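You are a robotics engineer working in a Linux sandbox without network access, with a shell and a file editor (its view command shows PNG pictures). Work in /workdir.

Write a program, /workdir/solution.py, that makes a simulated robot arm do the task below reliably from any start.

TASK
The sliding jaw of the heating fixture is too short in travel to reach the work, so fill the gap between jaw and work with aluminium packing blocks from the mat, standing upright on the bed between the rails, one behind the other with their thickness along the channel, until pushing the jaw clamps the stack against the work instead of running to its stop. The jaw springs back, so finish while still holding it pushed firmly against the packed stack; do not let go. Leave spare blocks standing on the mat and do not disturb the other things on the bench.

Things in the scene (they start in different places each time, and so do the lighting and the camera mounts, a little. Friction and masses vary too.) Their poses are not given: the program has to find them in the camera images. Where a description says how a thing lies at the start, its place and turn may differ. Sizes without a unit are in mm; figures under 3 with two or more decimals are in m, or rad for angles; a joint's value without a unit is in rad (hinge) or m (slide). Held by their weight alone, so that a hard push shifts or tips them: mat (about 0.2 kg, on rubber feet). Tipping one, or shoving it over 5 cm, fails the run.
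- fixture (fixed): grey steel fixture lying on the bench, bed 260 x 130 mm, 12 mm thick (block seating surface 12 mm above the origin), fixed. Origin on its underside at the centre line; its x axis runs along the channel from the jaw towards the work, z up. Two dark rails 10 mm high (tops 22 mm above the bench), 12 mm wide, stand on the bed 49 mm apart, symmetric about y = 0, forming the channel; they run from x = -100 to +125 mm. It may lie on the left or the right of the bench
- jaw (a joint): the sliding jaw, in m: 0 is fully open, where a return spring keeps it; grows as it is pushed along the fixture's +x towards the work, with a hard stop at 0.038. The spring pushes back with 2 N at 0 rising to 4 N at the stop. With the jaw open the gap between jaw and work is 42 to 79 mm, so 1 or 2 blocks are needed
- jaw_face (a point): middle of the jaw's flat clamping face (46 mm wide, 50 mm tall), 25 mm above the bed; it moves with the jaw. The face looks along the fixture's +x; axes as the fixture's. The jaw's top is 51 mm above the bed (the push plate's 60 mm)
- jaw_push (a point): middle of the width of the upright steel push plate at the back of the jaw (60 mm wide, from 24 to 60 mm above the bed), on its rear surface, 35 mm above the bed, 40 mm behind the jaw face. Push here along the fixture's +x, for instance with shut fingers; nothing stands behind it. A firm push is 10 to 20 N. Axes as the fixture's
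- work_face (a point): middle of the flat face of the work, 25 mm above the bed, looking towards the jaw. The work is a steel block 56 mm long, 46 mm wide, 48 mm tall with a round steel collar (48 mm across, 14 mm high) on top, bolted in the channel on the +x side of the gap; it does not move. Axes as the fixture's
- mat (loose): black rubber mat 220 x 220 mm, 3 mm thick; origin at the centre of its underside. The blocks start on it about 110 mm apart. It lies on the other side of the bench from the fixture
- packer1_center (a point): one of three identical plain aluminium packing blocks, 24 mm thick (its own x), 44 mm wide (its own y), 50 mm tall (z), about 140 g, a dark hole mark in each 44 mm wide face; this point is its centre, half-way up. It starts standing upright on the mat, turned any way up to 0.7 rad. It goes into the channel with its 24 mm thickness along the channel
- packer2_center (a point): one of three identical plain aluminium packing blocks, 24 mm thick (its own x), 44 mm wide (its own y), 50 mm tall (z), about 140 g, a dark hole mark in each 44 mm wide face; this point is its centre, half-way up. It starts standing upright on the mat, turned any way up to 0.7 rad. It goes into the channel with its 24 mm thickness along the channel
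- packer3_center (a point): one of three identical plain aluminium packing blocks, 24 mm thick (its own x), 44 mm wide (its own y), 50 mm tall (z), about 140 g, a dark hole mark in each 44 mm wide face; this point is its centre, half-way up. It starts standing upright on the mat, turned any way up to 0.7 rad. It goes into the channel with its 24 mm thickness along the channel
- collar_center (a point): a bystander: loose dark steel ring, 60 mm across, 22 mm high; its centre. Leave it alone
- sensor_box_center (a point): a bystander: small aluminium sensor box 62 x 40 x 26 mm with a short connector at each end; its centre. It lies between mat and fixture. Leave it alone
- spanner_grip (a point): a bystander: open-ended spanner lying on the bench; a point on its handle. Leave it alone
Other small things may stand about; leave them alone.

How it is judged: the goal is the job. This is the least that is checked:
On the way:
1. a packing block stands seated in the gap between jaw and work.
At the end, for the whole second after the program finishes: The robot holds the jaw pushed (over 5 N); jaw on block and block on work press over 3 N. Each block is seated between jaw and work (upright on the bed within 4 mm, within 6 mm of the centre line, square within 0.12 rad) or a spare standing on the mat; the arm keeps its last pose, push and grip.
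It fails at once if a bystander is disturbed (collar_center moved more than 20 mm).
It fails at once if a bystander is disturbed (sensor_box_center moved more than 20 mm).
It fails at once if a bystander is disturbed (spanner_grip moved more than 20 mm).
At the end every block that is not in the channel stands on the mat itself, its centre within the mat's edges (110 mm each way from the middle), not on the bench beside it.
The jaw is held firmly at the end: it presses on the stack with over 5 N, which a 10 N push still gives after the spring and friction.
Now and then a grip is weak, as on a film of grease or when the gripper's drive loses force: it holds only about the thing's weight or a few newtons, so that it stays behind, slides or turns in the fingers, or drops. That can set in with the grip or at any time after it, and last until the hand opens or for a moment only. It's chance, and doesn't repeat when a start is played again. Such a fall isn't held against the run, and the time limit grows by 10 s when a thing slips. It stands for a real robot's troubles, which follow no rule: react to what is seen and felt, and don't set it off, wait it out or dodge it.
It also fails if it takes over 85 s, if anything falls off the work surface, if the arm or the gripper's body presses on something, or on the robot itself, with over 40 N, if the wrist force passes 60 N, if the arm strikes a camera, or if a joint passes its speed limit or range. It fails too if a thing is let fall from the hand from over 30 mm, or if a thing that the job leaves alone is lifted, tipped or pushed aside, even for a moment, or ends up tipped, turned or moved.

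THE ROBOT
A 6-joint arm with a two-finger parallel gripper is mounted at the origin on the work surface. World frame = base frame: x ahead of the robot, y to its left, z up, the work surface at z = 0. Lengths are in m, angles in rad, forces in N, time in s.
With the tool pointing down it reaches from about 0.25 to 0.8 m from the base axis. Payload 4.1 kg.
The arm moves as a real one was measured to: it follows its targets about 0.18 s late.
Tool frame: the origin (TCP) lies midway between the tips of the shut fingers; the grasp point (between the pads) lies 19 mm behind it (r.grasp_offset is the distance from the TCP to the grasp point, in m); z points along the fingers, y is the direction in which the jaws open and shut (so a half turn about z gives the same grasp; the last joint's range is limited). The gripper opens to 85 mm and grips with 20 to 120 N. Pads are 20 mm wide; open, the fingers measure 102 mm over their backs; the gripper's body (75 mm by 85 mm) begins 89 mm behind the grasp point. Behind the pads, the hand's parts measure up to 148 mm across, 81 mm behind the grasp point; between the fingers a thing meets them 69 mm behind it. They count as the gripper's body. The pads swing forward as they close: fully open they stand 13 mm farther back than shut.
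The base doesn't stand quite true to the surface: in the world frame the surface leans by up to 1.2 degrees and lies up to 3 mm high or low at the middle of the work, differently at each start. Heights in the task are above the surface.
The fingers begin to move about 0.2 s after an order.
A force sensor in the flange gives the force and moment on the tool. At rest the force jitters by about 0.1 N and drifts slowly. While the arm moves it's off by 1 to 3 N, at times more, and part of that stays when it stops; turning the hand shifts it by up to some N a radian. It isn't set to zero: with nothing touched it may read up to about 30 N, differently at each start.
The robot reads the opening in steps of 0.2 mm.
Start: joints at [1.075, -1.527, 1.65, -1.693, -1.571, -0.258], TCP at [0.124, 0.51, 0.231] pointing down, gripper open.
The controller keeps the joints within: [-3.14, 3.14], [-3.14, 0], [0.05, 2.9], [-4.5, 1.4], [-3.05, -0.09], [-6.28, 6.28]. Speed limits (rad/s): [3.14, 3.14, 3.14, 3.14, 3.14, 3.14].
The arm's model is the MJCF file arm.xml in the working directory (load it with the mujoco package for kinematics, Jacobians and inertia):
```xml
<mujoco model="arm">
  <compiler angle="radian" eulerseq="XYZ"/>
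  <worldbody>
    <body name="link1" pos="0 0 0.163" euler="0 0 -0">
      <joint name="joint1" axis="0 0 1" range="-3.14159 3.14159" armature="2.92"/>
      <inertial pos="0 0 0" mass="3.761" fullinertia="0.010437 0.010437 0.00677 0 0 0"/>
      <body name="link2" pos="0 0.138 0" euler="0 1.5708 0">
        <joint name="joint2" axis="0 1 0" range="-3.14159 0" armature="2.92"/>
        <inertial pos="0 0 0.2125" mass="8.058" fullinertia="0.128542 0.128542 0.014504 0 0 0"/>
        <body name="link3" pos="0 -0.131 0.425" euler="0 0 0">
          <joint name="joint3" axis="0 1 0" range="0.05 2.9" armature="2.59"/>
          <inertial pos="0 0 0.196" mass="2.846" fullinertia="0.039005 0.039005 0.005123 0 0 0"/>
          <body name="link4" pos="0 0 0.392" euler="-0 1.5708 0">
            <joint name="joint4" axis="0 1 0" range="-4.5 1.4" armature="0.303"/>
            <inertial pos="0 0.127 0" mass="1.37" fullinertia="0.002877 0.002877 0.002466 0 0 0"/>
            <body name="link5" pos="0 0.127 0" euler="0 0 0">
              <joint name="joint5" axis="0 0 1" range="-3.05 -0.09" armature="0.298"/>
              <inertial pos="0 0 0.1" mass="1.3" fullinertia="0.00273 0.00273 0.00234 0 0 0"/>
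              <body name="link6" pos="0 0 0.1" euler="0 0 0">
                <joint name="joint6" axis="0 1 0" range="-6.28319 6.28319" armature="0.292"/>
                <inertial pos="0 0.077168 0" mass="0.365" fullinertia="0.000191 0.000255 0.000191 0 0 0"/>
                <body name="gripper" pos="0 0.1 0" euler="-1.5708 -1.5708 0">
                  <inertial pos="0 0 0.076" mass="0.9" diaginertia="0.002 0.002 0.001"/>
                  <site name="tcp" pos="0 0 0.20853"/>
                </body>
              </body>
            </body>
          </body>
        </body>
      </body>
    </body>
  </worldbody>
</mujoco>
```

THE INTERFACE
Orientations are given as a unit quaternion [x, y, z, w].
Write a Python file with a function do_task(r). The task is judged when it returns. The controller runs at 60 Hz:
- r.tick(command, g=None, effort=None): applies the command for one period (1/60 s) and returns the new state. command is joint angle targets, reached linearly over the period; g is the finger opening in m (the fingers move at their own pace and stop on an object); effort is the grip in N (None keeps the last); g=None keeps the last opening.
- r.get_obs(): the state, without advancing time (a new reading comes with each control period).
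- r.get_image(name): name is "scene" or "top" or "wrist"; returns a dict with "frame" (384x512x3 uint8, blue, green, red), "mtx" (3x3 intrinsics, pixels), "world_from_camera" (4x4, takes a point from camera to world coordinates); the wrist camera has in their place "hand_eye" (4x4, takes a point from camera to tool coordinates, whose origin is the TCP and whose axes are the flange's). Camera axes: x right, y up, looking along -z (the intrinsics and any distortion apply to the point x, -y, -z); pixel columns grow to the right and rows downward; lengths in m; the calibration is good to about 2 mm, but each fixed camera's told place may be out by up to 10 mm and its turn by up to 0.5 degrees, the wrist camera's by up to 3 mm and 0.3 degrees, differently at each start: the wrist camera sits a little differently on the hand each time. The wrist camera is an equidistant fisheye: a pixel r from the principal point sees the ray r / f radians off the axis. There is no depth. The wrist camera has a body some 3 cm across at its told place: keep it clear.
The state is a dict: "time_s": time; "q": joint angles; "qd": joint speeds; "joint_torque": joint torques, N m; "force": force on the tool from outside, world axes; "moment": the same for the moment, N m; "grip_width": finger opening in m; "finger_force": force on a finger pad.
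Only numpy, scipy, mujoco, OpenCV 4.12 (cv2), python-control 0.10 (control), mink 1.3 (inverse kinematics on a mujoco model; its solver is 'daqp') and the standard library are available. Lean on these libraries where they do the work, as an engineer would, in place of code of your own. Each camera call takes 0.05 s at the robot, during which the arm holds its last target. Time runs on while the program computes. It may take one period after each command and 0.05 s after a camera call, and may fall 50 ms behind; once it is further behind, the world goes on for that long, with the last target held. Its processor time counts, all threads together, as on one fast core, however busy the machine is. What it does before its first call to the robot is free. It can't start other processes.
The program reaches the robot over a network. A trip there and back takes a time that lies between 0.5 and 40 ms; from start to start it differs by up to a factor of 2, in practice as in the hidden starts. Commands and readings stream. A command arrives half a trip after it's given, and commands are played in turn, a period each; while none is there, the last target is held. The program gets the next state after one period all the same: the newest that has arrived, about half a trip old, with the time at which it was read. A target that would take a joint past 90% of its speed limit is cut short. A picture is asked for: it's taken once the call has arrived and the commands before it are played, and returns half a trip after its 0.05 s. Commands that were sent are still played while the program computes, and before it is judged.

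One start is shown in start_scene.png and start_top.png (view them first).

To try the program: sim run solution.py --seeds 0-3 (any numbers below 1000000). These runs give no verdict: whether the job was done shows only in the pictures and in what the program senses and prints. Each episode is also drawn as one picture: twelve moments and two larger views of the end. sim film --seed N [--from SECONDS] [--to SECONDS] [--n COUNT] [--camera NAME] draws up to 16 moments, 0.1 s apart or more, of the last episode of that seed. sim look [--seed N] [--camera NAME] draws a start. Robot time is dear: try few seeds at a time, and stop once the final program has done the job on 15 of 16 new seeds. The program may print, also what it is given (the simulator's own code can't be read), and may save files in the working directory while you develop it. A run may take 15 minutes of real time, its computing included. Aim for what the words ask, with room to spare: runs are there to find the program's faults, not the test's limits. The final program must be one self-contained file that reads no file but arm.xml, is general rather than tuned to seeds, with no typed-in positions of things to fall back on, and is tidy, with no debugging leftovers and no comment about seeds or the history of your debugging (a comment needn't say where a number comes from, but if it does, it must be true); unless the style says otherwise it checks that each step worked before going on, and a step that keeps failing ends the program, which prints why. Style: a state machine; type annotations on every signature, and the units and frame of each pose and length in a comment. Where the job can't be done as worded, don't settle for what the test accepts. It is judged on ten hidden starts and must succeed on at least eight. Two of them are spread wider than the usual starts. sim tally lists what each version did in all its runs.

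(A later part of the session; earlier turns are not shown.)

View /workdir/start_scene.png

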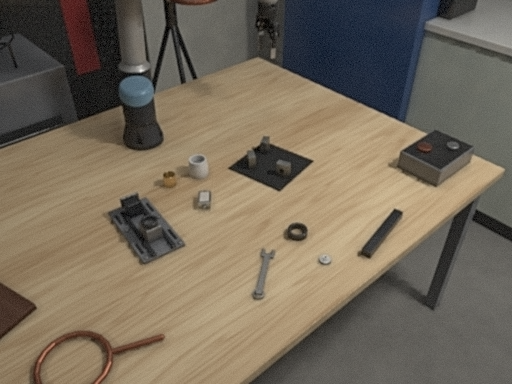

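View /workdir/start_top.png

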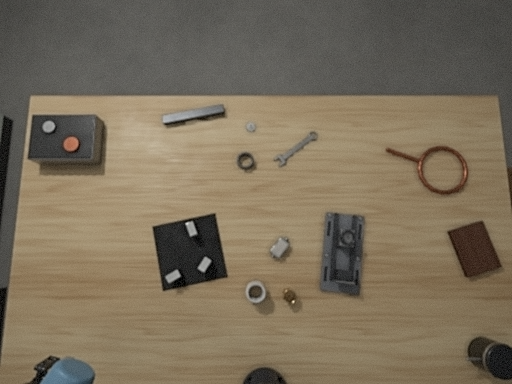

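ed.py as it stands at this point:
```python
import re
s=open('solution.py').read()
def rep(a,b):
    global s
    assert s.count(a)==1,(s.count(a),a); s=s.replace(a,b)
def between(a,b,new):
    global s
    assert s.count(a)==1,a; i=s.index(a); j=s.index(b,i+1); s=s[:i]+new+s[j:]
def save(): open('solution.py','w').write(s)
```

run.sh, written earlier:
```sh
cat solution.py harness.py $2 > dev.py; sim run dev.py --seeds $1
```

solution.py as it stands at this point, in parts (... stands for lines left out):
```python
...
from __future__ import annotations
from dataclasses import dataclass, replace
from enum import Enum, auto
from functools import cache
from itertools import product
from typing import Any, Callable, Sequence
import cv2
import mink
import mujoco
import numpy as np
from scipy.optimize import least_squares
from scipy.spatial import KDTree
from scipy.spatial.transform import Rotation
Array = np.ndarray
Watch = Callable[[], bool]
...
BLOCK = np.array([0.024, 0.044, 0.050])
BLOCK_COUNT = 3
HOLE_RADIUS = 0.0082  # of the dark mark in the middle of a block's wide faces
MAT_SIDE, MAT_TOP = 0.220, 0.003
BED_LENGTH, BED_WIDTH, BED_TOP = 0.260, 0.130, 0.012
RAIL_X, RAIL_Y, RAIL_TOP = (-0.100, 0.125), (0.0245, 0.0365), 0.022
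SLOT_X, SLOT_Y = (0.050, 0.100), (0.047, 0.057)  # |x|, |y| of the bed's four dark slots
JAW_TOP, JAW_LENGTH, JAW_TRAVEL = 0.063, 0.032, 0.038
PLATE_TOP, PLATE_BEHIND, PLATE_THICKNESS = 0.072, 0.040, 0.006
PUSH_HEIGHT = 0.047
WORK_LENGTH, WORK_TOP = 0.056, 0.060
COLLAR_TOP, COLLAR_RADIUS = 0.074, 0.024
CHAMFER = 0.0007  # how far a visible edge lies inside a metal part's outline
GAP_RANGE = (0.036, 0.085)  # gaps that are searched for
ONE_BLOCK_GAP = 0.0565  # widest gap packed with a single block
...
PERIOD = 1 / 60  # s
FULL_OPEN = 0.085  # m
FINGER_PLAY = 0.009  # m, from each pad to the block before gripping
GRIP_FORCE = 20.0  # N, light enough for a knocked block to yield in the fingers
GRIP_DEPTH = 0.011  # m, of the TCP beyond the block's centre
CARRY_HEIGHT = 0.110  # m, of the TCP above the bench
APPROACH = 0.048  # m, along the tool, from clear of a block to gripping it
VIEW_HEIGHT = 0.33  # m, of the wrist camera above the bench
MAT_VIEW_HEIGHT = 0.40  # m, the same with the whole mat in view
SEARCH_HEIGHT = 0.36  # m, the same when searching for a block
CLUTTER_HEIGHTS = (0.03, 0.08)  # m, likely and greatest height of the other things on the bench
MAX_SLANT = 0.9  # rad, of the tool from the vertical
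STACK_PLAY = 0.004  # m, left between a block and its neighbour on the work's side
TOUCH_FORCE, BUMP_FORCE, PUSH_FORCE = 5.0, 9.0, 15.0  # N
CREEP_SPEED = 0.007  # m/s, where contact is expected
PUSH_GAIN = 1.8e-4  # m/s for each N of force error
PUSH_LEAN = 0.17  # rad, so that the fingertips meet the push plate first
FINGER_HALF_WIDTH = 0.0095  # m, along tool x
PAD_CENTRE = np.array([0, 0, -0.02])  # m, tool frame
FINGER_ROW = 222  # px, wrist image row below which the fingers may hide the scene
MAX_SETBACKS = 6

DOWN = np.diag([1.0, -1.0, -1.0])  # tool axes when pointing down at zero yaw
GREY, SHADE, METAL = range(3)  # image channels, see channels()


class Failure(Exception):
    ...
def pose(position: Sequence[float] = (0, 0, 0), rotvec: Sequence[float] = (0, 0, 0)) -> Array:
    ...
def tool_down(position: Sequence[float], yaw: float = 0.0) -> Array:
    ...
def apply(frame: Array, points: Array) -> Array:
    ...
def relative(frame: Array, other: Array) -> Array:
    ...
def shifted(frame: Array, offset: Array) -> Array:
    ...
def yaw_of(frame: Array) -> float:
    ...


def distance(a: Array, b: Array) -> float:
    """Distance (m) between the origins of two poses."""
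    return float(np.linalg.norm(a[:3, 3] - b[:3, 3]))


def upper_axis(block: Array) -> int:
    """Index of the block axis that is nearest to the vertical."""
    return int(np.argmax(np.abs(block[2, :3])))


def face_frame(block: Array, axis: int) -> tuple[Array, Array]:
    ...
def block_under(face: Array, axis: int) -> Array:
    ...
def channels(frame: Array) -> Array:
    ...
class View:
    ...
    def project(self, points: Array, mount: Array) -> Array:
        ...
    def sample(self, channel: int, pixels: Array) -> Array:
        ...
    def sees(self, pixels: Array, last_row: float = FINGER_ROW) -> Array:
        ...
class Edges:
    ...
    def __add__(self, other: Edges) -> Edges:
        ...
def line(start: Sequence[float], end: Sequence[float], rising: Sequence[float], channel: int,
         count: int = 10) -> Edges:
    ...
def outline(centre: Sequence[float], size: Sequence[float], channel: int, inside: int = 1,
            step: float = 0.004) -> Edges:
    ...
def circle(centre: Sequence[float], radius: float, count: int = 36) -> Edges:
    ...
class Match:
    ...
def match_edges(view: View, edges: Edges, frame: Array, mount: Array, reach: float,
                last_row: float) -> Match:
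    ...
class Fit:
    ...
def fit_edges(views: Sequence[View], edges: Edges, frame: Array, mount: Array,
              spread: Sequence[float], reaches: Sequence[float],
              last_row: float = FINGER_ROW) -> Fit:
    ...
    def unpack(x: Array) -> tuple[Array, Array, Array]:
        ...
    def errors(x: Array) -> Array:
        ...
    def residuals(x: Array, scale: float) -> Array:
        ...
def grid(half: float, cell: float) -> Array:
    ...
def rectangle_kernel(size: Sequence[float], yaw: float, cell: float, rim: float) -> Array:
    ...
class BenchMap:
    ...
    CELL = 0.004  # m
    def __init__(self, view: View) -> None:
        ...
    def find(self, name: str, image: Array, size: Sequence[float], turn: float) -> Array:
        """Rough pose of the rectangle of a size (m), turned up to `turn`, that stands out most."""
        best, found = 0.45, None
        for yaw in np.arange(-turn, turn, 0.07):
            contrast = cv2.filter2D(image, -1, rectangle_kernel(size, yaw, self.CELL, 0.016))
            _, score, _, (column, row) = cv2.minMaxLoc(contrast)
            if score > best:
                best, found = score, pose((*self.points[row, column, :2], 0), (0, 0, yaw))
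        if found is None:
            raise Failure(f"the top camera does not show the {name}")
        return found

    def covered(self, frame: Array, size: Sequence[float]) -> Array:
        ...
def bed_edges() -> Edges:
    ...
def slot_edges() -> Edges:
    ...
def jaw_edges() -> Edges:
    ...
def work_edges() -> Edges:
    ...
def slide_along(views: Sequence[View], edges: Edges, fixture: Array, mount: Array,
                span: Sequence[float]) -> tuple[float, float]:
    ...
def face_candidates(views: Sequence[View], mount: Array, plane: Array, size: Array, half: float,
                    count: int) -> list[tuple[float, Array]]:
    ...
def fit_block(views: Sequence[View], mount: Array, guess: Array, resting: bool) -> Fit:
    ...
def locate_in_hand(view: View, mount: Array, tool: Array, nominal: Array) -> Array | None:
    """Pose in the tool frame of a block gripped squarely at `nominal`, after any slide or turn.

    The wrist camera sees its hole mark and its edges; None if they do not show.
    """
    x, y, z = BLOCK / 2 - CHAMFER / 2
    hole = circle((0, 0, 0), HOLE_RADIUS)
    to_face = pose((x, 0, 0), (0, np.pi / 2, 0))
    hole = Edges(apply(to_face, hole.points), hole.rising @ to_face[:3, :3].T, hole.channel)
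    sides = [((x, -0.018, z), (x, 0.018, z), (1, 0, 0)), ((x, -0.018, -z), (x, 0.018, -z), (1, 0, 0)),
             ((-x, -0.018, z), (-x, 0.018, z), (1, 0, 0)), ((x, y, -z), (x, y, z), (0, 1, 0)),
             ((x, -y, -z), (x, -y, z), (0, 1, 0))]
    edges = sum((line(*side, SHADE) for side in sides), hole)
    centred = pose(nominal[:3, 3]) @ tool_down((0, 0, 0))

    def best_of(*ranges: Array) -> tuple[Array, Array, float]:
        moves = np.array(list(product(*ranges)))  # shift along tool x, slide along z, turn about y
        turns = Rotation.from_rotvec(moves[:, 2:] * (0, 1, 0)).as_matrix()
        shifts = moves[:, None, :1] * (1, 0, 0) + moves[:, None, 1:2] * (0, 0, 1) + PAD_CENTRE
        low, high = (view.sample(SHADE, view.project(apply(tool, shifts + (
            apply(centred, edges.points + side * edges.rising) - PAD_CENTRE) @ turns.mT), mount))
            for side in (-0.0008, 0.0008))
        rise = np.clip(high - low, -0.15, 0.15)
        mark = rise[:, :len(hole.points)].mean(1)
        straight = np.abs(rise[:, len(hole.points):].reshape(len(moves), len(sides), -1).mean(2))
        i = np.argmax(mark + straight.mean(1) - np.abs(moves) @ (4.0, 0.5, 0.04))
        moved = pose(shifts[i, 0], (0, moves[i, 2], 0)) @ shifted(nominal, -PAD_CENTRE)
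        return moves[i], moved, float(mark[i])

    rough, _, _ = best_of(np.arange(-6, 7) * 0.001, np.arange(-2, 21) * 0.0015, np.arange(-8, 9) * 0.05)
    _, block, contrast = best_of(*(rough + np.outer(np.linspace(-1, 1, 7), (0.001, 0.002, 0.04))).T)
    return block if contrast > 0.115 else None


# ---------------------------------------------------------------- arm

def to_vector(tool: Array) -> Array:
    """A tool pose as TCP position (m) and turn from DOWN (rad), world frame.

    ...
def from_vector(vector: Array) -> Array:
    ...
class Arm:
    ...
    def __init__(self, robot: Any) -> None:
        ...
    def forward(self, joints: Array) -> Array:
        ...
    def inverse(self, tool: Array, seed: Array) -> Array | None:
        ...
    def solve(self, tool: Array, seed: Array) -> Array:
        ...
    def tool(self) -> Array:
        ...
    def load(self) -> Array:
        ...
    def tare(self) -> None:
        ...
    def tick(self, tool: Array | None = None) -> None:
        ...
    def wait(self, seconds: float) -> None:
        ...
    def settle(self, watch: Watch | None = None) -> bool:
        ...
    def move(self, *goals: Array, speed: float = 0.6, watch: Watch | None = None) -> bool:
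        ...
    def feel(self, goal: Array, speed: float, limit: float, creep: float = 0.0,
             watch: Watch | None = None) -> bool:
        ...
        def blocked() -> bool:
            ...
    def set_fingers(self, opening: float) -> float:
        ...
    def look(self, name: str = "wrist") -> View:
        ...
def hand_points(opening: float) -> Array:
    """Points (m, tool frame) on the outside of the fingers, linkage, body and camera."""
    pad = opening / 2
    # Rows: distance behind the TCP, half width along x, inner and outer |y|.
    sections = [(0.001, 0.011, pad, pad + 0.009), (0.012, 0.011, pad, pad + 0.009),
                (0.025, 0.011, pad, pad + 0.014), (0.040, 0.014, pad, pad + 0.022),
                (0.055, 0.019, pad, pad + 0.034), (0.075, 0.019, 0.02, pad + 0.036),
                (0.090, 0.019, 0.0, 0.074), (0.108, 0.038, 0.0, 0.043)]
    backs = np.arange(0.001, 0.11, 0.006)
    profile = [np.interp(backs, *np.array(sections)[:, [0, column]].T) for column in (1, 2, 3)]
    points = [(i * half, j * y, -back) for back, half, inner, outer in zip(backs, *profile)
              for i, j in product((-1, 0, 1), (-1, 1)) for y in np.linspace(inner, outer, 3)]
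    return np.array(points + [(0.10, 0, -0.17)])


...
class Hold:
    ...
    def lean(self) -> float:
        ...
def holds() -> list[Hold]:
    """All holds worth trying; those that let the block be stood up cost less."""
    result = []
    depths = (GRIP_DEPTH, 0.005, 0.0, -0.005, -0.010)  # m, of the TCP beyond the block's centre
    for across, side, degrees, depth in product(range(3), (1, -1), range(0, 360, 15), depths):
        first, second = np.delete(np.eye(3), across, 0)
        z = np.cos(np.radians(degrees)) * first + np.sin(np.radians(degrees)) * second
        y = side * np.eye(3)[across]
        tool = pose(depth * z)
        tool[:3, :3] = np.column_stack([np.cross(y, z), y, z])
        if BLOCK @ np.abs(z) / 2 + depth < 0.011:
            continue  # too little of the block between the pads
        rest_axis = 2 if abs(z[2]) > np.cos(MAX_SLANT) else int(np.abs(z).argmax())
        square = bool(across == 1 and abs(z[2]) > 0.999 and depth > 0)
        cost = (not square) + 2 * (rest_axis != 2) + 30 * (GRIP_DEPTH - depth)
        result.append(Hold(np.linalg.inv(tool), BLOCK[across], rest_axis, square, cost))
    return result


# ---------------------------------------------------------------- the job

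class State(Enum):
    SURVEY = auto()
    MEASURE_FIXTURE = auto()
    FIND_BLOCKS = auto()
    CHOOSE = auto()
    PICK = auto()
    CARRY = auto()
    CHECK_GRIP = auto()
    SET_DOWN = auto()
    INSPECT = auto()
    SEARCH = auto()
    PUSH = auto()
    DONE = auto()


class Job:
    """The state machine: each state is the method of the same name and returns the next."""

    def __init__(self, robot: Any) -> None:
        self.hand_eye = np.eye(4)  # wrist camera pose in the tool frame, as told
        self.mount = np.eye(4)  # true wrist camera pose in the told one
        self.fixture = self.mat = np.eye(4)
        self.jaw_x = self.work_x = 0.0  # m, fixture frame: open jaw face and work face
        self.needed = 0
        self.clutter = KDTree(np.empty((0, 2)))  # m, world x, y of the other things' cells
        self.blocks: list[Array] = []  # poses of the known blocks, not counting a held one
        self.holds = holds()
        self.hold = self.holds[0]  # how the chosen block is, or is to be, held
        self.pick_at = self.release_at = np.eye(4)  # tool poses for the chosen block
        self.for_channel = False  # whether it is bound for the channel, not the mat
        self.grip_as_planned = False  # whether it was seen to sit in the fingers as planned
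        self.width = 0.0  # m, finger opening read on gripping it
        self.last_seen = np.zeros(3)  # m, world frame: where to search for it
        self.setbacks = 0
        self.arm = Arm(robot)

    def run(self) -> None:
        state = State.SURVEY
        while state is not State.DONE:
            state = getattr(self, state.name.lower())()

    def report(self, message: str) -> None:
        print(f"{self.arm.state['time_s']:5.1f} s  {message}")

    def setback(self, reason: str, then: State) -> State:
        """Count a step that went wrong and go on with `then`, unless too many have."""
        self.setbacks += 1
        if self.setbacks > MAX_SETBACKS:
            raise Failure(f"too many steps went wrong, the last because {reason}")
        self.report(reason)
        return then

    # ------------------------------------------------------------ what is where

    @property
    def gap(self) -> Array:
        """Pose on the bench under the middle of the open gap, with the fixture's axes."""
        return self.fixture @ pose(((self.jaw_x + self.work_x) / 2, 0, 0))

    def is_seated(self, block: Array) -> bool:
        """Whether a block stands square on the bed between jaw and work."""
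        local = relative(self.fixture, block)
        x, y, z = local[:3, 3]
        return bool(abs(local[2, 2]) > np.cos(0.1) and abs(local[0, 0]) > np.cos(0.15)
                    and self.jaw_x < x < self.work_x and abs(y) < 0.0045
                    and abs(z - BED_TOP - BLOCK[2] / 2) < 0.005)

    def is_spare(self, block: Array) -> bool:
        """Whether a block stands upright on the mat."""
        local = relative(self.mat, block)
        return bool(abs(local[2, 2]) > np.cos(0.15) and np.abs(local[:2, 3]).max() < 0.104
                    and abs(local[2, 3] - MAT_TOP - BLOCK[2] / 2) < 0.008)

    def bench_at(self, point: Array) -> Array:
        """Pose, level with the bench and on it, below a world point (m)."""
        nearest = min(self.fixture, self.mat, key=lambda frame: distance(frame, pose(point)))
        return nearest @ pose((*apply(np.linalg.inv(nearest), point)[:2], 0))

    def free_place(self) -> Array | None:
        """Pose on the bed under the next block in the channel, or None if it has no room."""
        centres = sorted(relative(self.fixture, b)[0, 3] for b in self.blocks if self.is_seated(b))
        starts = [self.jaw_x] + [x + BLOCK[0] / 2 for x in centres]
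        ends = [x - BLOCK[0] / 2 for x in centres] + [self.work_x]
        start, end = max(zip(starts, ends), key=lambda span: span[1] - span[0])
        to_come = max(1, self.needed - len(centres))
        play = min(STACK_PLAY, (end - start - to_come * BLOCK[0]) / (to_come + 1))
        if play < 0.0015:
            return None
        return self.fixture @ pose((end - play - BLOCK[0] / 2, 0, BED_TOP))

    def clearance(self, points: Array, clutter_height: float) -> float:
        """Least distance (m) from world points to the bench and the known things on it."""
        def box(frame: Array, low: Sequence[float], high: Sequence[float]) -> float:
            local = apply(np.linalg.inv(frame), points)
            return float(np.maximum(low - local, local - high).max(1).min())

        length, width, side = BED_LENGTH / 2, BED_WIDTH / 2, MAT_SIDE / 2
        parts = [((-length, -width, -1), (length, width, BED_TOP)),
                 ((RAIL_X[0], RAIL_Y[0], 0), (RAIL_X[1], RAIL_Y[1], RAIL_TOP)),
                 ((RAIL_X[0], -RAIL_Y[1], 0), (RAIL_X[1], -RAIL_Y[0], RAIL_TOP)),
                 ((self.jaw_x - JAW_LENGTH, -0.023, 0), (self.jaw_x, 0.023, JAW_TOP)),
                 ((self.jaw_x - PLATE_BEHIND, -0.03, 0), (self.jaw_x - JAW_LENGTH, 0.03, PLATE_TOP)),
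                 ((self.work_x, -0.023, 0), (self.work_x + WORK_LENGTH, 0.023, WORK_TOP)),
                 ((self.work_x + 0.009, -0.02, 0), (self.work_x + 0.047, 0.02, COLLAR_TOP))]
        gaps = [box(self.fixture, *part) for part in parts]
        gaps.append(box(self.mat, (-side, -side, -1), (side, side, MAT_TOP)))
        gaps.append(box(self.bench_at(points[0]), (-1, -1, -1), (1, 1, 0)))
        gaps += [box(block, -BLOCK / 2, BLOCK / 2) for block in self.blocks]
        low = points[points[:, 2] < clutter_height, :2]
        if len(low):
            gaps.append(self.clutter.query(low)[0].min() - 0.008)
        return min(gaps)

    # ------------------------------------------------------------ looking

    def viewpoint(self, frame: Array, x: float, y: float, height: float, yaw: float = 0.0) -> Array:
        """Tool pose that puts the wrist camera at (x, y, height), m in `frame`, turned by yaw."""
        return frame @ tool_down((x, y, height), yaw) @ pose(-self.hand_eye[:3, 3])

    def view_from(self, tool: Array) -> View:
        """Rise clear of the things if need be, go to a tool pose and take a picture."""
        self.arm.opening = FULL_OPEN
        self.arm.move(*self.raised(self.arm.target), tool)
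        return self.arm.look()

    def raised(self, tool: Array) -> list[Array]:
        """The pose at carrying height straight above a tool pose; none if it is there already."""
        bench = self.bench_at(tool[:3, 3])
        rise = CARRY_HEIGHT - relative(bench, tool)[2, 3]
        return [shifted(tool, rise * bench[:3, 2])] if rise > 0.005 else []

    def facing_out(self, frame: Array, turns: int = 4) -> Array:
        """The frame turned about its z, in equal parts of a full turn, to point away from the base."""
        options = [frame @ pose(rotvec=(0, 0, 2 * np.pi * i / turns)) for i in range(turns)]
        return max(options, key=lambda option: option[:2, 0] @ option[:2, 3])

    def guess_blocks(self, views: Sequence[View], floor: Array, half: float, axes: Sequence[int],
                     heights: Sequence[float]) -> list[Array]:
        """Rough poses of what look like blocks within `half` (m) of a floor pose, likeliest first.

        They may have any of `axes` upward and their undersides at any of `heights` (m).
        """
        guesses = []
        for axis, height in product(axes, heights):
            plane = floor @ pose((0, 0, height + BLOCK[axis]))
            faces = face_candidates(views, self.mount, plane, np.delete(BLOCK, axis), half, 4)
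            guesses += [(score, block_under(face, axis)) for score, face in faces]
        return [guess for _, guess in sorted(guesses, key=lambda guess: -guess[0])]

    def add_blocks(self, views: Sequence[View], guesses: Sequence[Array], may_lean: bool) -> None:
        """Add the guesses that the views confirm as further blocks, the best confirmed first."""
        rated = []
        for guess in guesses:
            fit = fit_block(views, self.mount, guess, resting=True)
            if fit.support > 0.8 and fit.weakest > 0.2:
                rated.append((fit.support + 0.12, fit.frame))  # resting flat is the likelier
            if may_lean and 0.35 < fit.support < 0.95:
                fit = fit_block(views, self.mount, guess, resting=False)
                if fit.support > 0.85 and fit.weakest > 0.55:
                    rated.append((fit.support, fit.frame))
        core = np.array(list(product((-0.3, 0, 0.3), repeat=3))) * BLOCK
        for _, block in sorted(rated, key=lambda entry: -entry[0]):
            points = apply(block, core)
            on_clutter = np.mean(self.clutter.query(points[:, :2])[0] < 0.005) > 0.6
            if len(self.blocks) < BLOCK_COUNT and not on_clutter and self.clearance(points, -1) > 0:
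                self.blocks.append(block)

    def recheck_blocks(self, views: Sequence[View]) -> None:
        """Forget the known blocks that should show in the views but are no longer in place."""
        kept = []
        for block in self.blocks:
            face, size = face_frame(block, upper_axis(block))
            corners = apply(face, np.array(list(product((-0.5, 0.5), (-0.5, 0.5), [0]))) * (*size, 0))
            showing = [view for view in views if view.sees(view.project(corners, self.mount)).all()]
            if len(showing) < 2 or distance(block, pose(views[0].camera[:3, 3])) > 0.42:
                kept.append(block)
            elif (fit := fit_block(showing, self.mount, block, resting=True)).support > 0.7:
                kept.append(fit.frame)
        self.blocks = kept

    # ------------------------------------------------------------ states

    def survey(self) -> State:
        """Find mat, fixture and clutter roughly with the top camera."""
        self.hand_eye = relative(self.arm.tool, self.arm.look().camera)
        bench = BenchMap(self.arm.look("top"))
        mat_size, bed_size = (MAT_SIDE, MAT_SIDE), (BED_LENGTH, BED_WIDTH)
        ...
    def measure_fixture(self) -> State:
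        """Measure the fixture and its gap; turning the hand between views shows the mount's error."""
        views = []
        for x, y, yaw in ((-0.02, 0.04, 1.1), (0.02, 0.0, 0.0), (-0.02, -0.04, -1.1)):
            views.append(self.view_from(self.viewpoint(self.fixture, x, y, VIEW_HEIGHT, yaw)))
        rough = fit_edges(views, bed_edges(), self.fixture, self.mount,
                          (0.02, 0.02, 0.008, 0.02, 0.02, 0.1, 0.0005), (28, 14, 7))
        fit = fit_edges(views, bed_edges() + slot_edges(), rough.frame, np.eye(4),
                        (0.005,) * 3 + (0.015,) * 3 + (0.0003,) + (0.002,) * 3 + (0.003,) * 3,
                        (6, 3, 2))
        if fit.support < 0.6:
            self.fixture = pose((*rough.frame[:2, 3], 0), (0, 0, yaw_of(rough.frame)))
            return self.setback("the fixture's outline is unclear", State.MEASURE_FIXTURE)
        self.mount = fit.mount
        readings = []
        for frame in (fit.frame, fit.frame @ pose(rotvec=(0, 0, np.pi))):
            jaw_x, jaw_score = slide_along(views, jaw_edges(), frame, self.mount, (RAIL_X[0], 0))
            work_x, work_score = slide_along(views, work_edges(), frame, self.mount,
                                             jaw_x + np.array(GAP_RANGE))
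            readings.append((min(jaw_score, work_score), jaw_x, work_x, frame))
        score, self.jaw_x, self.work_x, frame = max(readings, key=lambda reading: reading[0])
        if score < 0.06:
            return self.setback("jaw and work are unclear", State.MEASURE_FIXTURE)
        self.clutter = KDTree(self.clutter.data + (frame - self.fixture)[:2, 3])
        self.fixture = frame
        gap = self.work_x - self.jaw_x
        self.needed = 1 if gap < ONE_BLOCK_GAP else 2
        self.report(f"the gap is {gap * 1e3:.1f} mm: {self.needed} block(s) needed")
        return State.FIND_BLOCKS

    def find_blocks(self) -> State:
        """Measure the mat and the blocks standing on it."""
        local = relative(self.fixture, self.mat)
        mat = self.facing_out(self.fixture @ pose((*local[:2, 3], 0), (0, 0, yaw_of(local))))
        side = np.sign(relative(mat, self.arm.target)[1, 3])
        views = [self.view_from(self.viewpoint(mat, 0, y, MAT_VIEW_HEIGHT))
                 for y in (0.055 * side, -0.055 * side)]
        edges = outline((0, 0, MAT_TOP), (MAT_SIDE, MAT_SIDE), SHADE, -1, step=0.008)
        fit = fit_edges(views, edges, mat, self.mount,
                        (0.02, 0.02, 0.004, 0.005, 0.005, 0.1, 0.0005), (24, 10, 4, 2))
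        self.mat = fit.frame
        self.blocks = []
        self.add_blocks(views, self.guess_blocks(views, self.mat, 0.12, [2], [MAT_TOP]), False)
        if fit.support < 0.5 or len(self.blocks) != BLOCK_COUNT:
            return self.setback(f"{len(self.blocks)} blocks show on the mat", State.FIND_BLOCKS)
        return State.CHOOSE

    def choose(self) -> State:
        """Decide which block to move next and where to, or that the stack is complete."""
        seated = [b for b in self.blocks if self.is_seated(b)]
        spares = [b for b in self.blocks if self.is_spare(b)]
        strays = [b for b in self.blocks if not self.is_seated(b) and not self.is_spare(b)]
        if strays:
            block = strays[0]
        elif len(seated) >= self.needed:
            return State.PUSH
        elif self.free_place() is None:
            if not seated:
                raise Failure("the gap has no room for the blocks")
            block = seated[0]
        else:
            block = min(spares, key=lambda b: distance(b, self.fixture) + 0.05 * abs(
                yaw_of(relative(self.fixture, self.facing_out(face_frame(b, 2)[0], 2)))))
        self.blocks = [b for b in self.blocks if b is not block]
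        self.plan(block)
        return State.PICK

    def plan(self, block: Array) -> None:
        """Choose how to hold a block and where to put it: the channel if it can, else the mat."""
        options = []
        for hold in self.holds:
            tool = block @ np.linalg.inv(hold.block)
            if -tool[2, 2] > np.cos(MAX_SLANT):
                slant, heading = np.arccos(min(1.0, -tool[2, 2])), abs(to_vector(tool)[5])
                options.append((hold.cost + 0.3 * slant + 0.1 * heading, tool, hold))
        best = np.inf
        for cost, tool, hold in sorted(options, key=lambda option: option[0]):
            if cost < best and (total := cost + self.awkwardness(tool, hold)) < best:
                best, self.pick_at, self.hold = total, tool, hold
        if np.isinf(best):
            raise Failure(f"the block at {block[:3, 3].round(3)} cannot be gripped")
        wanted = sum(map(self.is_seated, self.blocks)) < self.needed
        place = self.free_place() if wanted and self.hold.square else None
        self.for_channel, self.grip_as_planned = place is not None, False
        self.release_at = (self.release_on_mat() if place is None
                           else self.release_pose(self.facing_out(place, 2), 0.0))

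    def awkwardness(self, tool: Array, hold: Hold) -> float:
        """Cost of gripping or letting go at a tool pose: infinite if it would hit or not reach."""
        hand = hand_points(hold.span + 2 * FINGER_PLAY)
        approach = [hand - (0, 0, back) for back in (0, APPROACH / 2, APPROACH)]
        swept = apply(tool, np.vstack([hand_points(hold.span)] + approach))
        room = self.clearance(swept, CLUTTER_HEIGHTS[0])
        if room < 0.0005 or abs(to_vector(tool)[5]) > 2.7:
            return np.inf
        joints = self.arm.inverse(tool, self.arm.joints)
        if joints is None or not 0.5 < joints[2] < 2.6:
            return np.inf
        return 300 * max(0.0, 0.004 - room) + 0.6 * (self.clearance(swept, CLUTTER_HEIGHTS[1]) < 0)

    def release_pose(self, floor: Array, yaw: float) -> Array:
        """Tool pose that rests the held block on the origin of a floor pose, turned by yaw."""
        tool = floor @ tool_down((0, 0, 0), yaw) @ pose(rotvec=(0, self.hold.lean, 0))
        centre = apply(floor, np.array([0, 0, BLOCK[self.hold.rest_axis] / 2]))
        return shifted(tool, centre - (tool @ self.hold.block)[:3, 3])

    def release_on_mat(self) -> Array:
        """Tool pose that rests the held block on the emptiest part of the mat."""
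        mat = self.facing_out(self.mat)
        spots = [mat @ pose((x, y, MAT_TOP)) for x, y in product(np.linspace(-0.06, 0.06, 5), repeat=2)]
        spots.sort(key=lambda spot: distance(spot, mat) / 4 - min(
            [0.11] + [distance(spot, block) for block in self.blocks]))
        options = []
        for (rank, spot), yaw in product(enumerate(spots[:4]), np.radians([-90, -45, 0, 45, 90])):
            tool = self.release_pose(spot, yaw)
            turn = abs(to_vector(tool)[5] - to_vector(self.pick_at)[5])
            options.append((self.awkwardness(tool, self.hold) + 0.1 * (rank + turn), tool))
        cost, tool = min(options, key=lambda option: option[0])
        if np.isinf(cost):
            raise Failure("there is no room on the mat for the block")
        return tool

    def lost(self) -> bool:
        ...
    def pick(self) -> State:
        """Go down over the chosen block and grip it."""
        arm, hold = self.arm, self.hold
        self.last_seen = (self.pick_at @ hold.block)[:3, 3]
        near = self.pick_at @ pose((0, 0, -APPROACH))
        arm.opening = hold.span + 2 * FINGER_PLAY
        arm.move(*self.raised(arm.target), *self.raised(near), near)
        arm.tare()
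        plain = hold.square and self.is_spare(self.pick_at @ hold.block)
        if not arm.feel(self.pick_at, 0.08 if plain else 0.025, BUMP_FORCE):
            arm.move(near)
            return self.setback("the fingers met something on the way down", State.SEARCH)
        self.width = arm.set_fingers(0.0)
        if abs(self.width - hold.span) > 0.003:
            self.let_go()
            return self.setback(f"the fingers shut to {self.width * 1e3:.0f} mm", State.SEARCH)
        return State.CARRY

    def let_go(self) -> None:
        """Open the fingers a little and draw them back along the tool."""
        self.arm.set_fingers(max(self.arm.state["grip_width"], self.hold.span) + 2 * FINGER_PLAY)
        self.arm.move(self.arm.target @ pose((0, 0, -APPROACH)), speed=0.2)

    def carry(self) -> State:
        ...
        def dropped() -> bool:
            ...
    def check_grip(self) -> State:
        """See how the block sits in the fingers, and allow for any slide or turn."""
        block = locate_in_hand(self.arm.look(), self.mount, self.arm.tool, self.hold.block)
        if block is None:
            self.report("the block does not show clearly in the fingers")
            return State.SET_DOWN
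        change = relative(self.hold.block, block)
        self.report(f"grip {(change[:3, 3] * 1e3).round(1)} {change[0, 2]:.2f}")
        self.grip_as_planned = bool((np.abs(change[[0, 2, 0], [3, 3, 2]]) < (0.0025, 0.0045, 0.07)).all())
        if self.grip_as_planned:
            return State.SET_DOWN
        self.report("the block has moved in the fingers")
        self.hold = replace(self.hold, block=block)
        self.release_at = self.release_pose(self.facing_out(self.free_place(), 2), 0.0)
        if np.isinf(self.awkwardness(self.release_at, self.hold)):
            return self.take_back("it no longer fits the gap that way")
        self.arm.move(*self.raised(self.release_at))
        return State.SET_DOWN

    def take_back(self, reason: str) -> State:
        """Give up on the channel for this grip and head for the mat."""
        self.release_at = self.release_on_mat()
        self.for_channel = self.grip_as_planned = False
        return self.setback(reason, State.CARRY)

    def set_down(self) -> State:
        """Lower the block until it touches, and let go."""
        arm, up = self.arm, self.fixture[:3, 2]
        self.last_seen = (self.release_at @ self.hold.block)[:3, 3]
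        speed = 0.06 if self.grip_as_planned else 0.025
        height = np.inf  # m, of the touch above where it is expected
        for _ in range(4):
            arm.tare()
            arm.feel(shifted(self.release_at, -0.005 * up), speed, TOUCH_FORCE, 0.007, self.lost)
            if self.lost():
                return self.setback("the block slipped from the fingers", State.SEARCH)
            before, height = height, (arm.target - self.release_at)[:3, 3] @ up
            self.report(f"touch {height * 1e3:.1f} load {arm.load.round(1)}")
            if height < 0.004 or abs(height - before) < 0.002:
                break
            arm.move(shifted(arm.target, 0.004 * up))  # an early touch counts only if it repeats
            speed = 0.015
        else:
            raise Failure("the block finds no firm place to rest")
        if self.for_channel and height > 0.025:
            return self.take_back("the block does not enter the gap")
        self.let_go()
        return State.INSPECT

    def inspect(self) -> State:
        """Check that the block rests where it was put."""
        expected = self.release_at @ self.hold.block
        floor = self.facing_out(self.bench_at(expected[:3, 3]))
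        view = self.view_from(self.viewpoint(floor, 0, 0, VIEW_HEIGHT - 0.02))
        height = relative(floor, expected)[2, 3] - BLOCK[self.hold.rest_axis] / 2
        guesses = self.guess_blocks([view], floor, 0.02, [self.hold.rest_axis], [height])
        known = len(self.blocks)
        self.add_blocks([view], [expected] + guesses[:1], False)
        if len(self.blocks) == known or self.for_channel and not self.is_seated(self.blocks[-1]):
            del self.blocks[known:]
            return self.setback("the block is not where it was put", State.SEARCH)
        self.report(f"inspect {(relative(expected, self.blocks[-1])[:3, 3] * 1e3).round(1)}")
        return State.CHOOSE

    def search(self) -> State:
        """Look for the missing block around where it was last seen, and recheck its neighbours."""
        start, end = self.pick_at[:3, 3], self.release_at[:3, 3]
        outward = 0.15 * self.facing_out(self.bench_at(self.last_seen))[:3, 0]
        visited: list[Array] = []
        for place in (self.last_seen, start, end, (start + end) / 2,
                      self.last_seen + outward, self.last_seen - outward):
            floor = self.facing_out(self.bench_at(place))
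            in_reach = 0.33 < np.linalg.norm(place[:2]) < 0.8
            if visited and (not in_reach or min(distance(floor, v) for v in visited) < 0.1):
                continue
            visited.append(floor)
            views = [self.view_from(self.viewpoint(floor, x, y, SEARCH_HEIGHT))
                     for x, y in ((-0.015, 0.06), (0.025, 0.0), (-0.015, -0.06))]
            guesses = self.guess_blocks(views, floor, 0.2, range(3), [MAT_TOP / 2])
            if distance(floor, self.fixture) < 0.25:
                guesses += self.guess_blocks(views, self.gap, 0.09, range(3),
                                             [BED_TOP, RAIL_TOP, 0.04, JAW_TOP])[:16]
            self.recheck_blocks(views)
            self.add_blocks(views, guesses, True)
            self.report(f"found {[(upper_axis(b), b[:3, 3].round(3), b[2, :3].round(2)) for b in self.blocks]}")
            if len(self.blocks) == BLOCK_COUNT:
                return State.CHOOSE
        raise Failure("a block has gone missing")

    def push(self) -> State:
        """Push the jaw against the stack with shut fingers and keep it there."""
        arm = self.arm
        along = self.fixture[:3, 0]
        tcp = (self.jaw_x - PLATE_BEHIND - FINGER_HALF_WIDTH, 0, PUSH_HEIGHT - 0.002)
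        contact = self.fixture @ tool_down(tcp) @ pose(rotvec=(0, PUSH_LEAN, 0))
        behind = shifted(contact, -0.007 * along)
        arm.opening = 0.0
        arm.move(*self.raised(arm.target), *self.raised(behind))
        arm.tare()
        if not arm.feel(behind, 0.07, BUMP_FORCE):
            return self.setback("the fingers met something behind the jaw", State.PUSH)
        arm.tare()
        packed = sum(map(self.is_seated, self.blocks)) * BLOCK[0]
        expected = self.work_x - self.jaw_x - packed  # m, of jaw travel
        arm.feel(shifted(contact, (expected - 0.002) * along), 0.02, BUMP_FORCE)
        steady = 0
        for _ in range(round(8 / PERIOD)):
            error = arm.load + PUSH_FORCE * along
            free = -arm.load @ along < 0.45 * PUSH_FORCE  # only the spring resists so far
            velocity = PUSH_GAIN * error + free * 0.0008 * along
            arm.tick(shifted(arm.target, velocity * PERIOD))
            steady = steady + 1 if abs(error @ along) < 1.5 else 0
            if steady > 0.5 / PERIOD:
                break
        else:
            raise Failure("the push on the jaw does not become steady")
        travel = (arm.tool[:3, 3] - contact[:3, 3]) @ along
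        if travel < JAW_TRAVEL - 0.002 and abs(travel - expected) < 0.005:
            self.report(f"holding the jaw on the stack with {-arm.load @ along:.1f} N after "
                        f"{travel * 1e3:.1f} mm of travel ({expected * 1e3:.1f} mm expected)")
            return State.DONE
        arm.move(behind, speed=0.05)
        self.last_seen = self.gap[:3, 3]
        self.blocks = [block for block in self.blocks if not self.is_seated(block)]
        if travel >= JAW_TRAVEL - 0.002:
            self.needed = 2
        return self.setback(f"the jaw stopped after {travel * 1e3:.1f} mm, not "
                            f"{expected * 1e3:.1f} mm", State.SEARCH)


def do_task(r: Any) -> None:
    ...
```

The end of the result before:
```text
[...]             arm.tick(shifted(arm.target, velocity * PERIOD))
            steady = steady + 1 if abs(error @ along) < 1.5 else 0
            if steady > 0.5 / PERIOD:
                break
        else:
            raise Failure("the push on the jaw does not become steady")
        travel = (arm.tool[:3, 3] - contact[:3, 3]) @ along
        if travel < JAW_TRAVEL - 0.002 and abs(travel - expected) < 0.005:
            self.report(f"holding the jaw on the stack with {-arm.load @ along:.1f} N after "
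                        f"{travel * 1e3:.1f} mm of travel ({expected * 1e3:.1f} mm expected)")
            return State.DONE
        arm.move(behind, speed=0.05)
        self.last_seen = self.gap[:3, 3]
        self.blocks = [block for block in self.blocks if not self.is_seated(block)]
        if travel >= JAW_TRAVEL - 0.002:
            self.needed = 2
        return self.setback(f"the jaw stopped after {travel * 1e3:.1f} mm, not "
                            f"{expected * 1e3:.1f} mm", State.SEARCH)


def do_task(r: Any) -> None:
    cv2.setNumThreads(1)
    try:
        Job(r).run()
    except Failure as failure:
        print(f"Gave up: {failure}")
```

```bash
cd /workdir; cat > p8.py <<'E'
from ed import *
import ed,re
ed.s=re.sub(r' *self\.report\(f"(grip|touch|inspect|found) .*\n','',ed.s)
rep("MAX_SETBACKS = 6","MAX_SETBACKS, MAX_PICKS = 6, 9")
rep("MAT_VIEW_HEIGHT = 0.40","MAT_VIEW_HEIGHT = 0.41")
rep("        self.setbacks = 0\n","        self.setbacks = self.picks = 0\n")
rep("        self.needed = 0\n","        self.needed = 0  # number of blocks for the gap\n")
rep("self.fixture = self.mat = np.eye(4)\n","self.fixture = self.mat = np.eye(4)  # their poses, set by the survey\n")
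rep("""            contrast = cv2.filter2D(image, -1, rectangle_kernel(size, yaw, self.CELL, 0.016))
""","""            kernel = rectangle_kernel(size, yaw, self.CELL, 0.016)
            contrast = cv2.filter2D(image, -1, kernel, borderType=cv2.BORDER_CONSTANT)
""")
rep("""        views = []
        for x, y, yaw in ((-0.02, 0.04, 1.1), (0.02, 0.0, 0.0), (-0.02, -0.04, -1.1)):
            views.append(self.view_from(self.viewpoint(self.fixture, x, y, VIEW_HEIGHT, yaw)))
""","""        stations = ((-0.02, 0.04, 1.1), (0.02, 0.0, 0.0), (-0.02, -0.04, -1.1))  # m, m, rad
        views = [self.view_from(self.viewpoint(self.fixture, x + self.retry_shift, y,
                                               VIEW_HEIGHT, yaw)) for x, y, yaw in stations]
""")
rep('''"""Measure the fixture and its gap; turning the hand between views shows the mount's error."""''','''"""Measure the fixture and its gap; turning the hand also shows the camera mount's error."""''')
rep("    def viewpoint(",'''    @property
    def retry_shift(self) -> float:
        """Shift (m) of a viewpoint, so that a repeated look differs from the one before."""
        return (0.0, 0.03, -0.03)[self.setbacks % 3]

    def viewpoint(''')
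rep("self.viewpoint(mat, 0, y, MAT_VIEW_HEIGHT)","self.viewpoint(mat, self.retry_shift, y, MAT_VIEW_HEIGHT)")
rep("side = np.sign(relative(mat, self.arm.target)[1, 3])","side = np.copysign(1, relative(mat, self.arm.target)[1, 3])")
rep("""        self.mat = fit.frame
        self.blocks = []
""","""        self.mat = fit.frame
        if fit.support < 0.5:
            return self.setback("the mat's outline is unclear", State.FIND_BLOCKS)
""")
rep("if fit.support < 0.5 or len(self.blocks) != BLOCK_COUNT:","if len(self.blocks) < BLOCK_COUNT:")
rep('f"{len(self.blocks)} blocks show on the mat"','f"only {len(self.blocks)} blocks show"')
between("        if strays:\n","    def awkwardness",'''        if strays:
            candidates = strays
        elif len(seated) >= self.needed:
            return State.PUSH
        else:  # a seated block that leaves no room for the next one is placed anew
            candidates = seated if self.free_place() is None else spares
        self.picks += 1
        if self.picks > MAX_PICKS:
            raise Failure("the blocks keep ending up out of place")

        known, options = self.blocks, []
        for block in candidates:
            self.blocks = [other for other in known if other is not block]
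            if (best := self.best_hold(block)) is not None:
                cost, tool, hold = best
                options.append((cost + distance(block, self.gap), self.blocks, tool, hold))
        if not options:
            raise Failure("the hand has no room to grip the next block or to place it")
        _, self.blocks, self.pick_at, self.hold = min(options, key=lambda option: option[0])

        wanted = sum(map(self.is_seated, self.blocks)) < self.needed
        self.for_channel = wanted and self.hold.square and self.free_place() is not None
        self.grip_as_planned = False
        self.release_at = self.release_in_gap() if self.for_channel else self.release_on_mat()
        return State.PICK

@@PLAN    # ------------------------------------------------------------ planning

    def best_hold(self, block: Array) -> tuple[float, Array, Hold] | None:
        """Cost, tool pose and hold of the best way to pick a block; None if there is none."""
        options = []
        for hold in self.holds:
            tool = block @ np.linalg.inv(hold.block)
            if -tool[2, 2] > np.cos(MAX_SLANT):
                slant, heading = np.arccos(min(1.0, -tool[2, 2])), abs(to_vector(tool)[5])
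                options.append((hold.cost + 0.3 * slant + 0.1 * heading, tool, hold))
        least, best = np.inf, None
        for cost, tool, hold in sorted(options, key=lambda option: option[0]):
            if cost < least and (total := cost + self.awkwardness(tool, hold)) < least:
                least, best = total, (total, tool, hold)
        return best

''')
rep("    def release_on_mat",'''    def release_in_gap(self) -> Array:
        """Tool pose that rests the held block on the free place in the channel."""
        return self.release_pose(facing_out(self.free_place(), 2), 0.0)

    def release_on_mat''')
rep("self.release_at = self.release_pose(self.facing_out(self.free_place(), 2), 0.0)","self.release_at = self.release_in_gap()")
rep("0.5 < joints[2] < 2.6:","0.4 < joints[2] < 2.8:  # elbow near straight or folded")
rep("""        return 300 * max(0.0, 0.004 - room) + 0.6 * (self.clearance(swept, CLUTTER_HEIGHTS[1]) < 0)
""","""        over_clutter = self.clearance(swept, CLUTTER_HEIGHTS[1]) < 0
        return 300 * max(0.0, 0.004 - room) + 0.6 * over_clutter
""")
rep("""        spots = [mat @ pose((x, y, MAT_TOP)) for x, y in product(np.linspace(-0.06, 0.06, 5), repeat=2)]
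""","""        ticks = np.linspace(-0.06, 0.06, 5)  # m, mat frame
        spots = [mat @ pose((x, y, MAT_TOP)) for x, y in product(ticks, ticks)]
""")
# move the planning helpers ahead of the states
i=ed.s.index("@@PLAN"); j=ed.s.index("    def lost(")
plan=ed.s[i+6:j]; ed.s=ed.s[:i]+ed.s[j:]
def cut(a,b):
    i=ed.s.index(a); j=ed.s.index(b,i+1); t=ed.s[i:j]; ed.s=ed.s[:i]+ed.s[j:]; return t
hand="    # ------------------------------------------------------------ handling\n\n"+cut("    def raised(","    def facing_out")+cut("    def lost(","    def pick(")+cut("    def let_go","    def carry")+cut("    def take_back","    def set_down")
rep("    # ------------------------------------------------------------ states\n",plan+hand+"    # ------------------------------------------------------------ states\n")
cut("    def facing_out","    def guess_blocks")
ed.s=ed.s.replace("self.facing_out","facing_out")
rep("def upper_axis",'''def facing_out(frame: Array, turns: int = 4) -> Array:
    """The pose turned about its z, by equal parts of a full turn, until x points from the base."""
    options = [frame @ pose(rotvec=(0, 0, 2 * np.pi * i / turns)) for i in range(turns)]
    return max(options, key=lambda option: option[:2, 0] @ option[:2, 3])


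def upper_axis''')
rep("""        self.grip_as_planned = bool((np.abs(change[[0, 2, 0], [3, 3, 2]]) < (0.0025, 0.0045, 0.07)).all())
""","""        shift, slide, turn = np.abs([change[0, 3], change[2, 3], change[0, 2]])  # m, m, rad
        self.grip_as_planned = shift < 0.0025 and slide < 0.0045 and turn < 0.07
""")
rep("""            corners = apply(face, np.array(list(product((-0.5, 0.5), (-0.5, 0.5), [0]))) * (*size, 0))
            showing = [view for view in views if view.sees(view.project(corners, self.mount)).all()]
            if len(showing) < 2 or distance(block, pose(views[0].camera[:3, 3])) > 0.42:
""","""            rim = apply(face, outline((0, 0, 0), size, METAL).points)
            showing = [view for view in views if view.sees(view.project(rim, self.mount)).all()
                       and distance(block, view.camera) < 0.42]
            if len(showing) < 2:
""")
rep("""        def box(frame: Array, low""","""        def box(frame: Array, low""")
rep('''"""Least distance (m) from world points to the bench and the known things on it."""''','''"""Least distance (m) from world points to the bench and the known things on it.

        The other things count as reaching up to `clutter_height` (m, world frame).
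        """''')
between("        parts = [((-length","        gaps = [box(",'''        jaw, work = self.jaw_x, self.work_x
        # Corners (m, fixture frame) of bed, rails, jaw, push plate, work and collar.
        parts = [((-length, -width, -1), (length, width, BED_TOP)),
                 ((RAIL_X[0], RAIL_Y[0], 0), (RAIL_X[1], RAIL_Y[1], RAIL_TOP)),
                 ((RAIL_X[0], -RAIL_Y[1], 0), (RAIL_X[1], -RAIL_Y[0], RAIL_TOP)),
                 ((jaw - JAW_LENGTH, -0.023, 0), (jaw, 0.023, JAW_TOP)),
                 ((jaw - PLATE_BEHIND, -0.03, 0), (jaw - JAW_LENGTH, 0.03, PLATE_TOP)),
                 ((work, -0.023, 0), (work + WORK_LENGTH, 0.023, WORK_TOP)),
                 ((work + 0.009, -0.02, 0), (work + 0.047, 0.02, COLLAR_TOP))]
''')
rep("        core = np.array(list(product((-0.3, 0, 0.3), repeat=3))) * BLOCK\n","        core = np.array(list(product((-0.3, 0, 0.3), repeat=3))) * BLOCK  # m, block frame\n")
rep("along), 0.02, BUMP_FORCE)","along), 0.02, 0.8 * PUSH_FORCE)")
rep("round(8 / PERIOD)","round(15 / PERIOD)")
rep("""        tcp = (self.jaw_x - PLATE_BEHIND - FINGER_HALF_WIDTH, 0, PUSH_HEIGHT - 0.002)
""","""        # Tool poses with the fingertips on the open jaw's push plate, and just behind it.
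        tcp = (self.jaw_x - PLATE_BEHIND - FINGER_HALF_WIDTH, 0, PUSH_HEIGHT - 0.002)
""")
rep("free * 0.0008 * along\n","free * 0.0008 * along  # m/s, world frame\n")
rep("        travel = (arm.tool[:3, 3] - contact[:3, 3]) @ along\n","        travel = (arm.tool[:3, 3] - contact[:3, 3]) @ along  # m\n")
rep("speed = 0.06 if self.grip_as_planned else 0.025\n","speed = 0.06 if self.grip_as_planned else 0.025  # m/s\n")
rep("        near = self.pick_at @ pose((0, 0, -APPROACH))\n","        near = self.pick_at @ pose((0, 0, -APPROACH))  # tool pose just clear of the block\n")
rep("        expected = self.release_at @ self.hold.block\n","        expected = self.release_at @ self.hold.block  # pose of the block\n")
rep("start, end = self.pick_at[:3, 3], self.release_at[:3, 3]\n","start, end = self.pick_at[:3, 3], self.release_at[:3, 3]  # m, world frame\n")
rep("""    sides = [((x, -0.018, z), (x, 0.018, z), (1, 0, 0)), ((x, -0.018, -z), (x, 0.018, -z), (1, 0, 0)),
             ((-x, -0.018, z), (-x, 0.018, z), (1, 0, 0)), ((x, y, -z), (x, y, z), (0, 1, 0)),
             ((x, -y, -z), (x, -y, z), (0, 1, 0))]
""","""    # Ends (m, block frame) and normals of the edges that face the camera.
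    sides = [((i, -0.018, k), (i, 0.018, k), (1, 0, 0)) for i, k in ((x, z), (x, -z), (-x, z))]
    sides += [((x, j, -z), (x, j, z), (0, 1, 0)) for j in (y, -y)]
""")
rep("""        low, high = (view.sample(SHADE, view.project(apply(tool, shifts + (
            apply(centred, edges.points + side * edges.rising) - PAD_CENTRE) @ turns.mT), mount))
            for side in (-0.0008, 0.0008))
        rise = np.clip(high - low, -0.15, 0.15)
""","""        shades = []
        for side in (-0.0008, 0.0008):  # m, across the edges
            points = apply(centred, edges.points + side * edges.rising) - PAD_CENTRE
            pixels = view.project(apply(tool, points @ turns.mT + shifts), mount)
            shades.append(view.sample(SHADE, pixels))
        rise = np.clip(shades[1] - shades[0], -0.15, 0.15)
""")
rep("""    rough, _, _ = best_of(np.arange(-6, 7) * 0.001, np.arange(-2, 21) * 0.0015, np.arange(-8, 9) * 0.05)
    _, block, contrast = best_of(*(rough + np.outer(np.linspace(-1, 1, 7), (0.001, 0.002, 0.04))).T)
""","""    rough, _, _ = best_of(np.arange(-6, 7) * 0.001, np.arange(-2, 21) * 0.0015,
                          np.arange(-8, 9) * 0.05)
    fine = rough + np.outer(np.linspace(-1, 1, 7), (0.001, 0.002, 0.04))
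    _, block, contrast = best_of(*fine.T)
""")
rep("# shift along tool x, slide along z, turn about y","# along tool x and z (m), about y (rad)")
rep("# Rows: distance behind the TCP, half width along x, inner and outer |y|.","# Rows (m): distance behind the TCP, half width along x, inner and outer |y|.")
save()
E
python p8.py; awk 'length>100{print FILENAME": "FNR": "length}' solution.py; wc -l solution.py; python -c "import solution"; sed -n 1,75p solution.py
cat > hold.py <<'E'
_push=Job.push
def push(s):
    r=_push(s)
    for i in range(3): s.arm.wait(1); print('hold',s.arm.load.round(1))
    return r
Job.push=push
E
sh run.sh 19 hold.py
```

```text
solution.py: 204: 102
1212 solution.py
"""Pack the gap of the heating fixture with blocks, then hold its jaw pushed against them.

Units: m, rad, N and s; pixels where stated. A pose is a 4x4 matrix that takes points from
the named thing's frame to the world (robot base) frame, unless its comment says otherwise.
Frames: fixture, mat and tool as in the task; a block's origin is its centre, with x along
its thickness, y along its width and z along its height.
"""
from __future__ import annotations

from dataclasses import dataclass, replace
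from enum import Enum, auto
from functools import cache
from itertools import product
from typing import Any, Callable, Sequence

import cv2
import mink
import mujoco
import numpy as np
from scipy.optimize import least_squares
from scipy.spatial import KDTree
from scipy.spatial.transform import Rotation

Array = np.ndarray
Watch = Callable[[], bool]

# Sizes of the things, m; those of the fixture are in the fixture frame.
BLOCK = np.array([0.024, 0.044, 0.050])
BLOCK_COUNT = 3
HOLE_RADIUS = 0.0082  # of the dark mark in the middle of a block's wide faces
MAT_SIDE, MAT_TOP = 0.220, 0.003
BED_LENGTH, BED_WIDTH, BED_TOP = 0.260, 0.130, 0.012
RAIL_X, RAIL_Y, RAIL_TOP = (-0.100, 0.125), (0.0245, 0.0365), 0.022
SLOT_X, SLOT_Y = (0.050, 0.100), (0.047, 0.057)  # |x|, |y| of the bed's four dark slots
JAW_TOP, JAW_LENGTH, JAW_TRAVEL = 0.063, 0.032, 0.038
PLATE_TOP, PLATE_BEHIND, PLATE_THICKNESS = 0.072, 0.040, 0.006
PUSH_HEIGHT = 0.047
WORK_LENGTH, WORK_TOP = 0.056, 0.060
COLLAR_TOP, COLLAR_RADIUS = 0.074, 0.024
CHAMFER = 0.0007  # how far a visible edge lies inside a metal part's outline
GAP_RANGE = (0.036, 0.085)  # gaps that are searched for
ONE_BLOCK_GAP = 0.0565  # widest gap packed with a single block

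# Handling.
PERIOD = 1 / 60  # s
FULL_OPEN = 0.085  # m
FINGER_PLAY = 0.009  # m, from each pad to the block before gripping
GRIP_FORCE = 20.0  # N, light enough for a knocked block to yield in the fingers
GRIP_DEPTH = 0.011  # m, of the TCP beyond the block's centre
CARRY_HEIGHT = 0.110  # m, of the TCP above the bench
APPROACH = 0.048  # m, along the tool, from clear of a block to gripping it
VIEW_HEIGHT = 0.33  # m, of the wrist camera above the bench
MAT_VIEW_HEIGHT = 0.41  # m, the same with the whole mat in view
SEARCH_HEIGHT = 0.36  # m, the same when searching for a block
CLUTTER_HEIGHTS = (0.03, 0.08)  # m, likely and greatest height of the other things on the bench
MAX_SLANT = 0.9  # rad, of the tool from the vertical
STACK_PLAY = 0.004  # m, left between a block and its neighbour on the work's side
TOUCH_FORCE, BUMP_FORCE, PUSH_FORCE = 5.0, 9.0, 15.0  # N
CREEP_SPEED = 0.007  # m/s, where contact is expected
PUSH_GAIN = 1.8e-4  # m/s for each N of force error
PUSH_LEAN = 0.17  # rad, so that the fingertips meet the push plate first
FINGER_HALF_WIDTH = 0.0095  # m, along tool x
PAD_CENTRE = np.array([0, 0, -0.02])  # m, tool frame
FINGER_ROW = 222  # px, wrist image row below which the fingers may hide the scene
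MAX_SETBACKS, MAX_PICKS = 6, 9

DOWN = np.diag([1.0, -1.0, -1.0])  # tool axes when pointing down at zero yaw
GREY, SHADE, METAL = range(3)  # image channels, see channels()


class Failure(Exception):
    """The job cannot go on; the message says why."""


# ---------------------------------------------------------------- geometry
seed 19: ran (47.65 s, 0.58 s of it while the program computed)
  peaks (forces smoothed over 0.04 s; joint_speed as a share of its limit): {'wrist_N': 13.51, 'joint_speed': 0.63}
  printed:
      5.5 s  the gap is 77.0 mm: 2 block(s) needed
     43.3 s  holding the jaw on the stack with 14.1 N after 29.0 mm of travel (29.0 mm expected)
    hold [-13.5   4.7   0.4]
    hold [-13.4   4.7   0.5]
    hold [-13.4   4.5   0.5]
    SURVEY@0.0 MEASURE_FIXTURE@0.1 FIND_BLOCKS@5.5 CHOOSE@9.0 PICK@9.0 CARRY@12.4 CHECK_GRIP@14.8 SET_DOWN@14.8 INSPECT@19.0 CHOOSE@21.4 PICK@21.4 CARRY@25.2 CHECK_GRIP@27.9 SET_DOWN@28.0 INSPECT@32.1 CHOOSE@34.5 PUSH@34.5
    data/r_26962013.pkl
seed 19 drawn, picture: /workdir/pics/film_31_19.png
1 run
```

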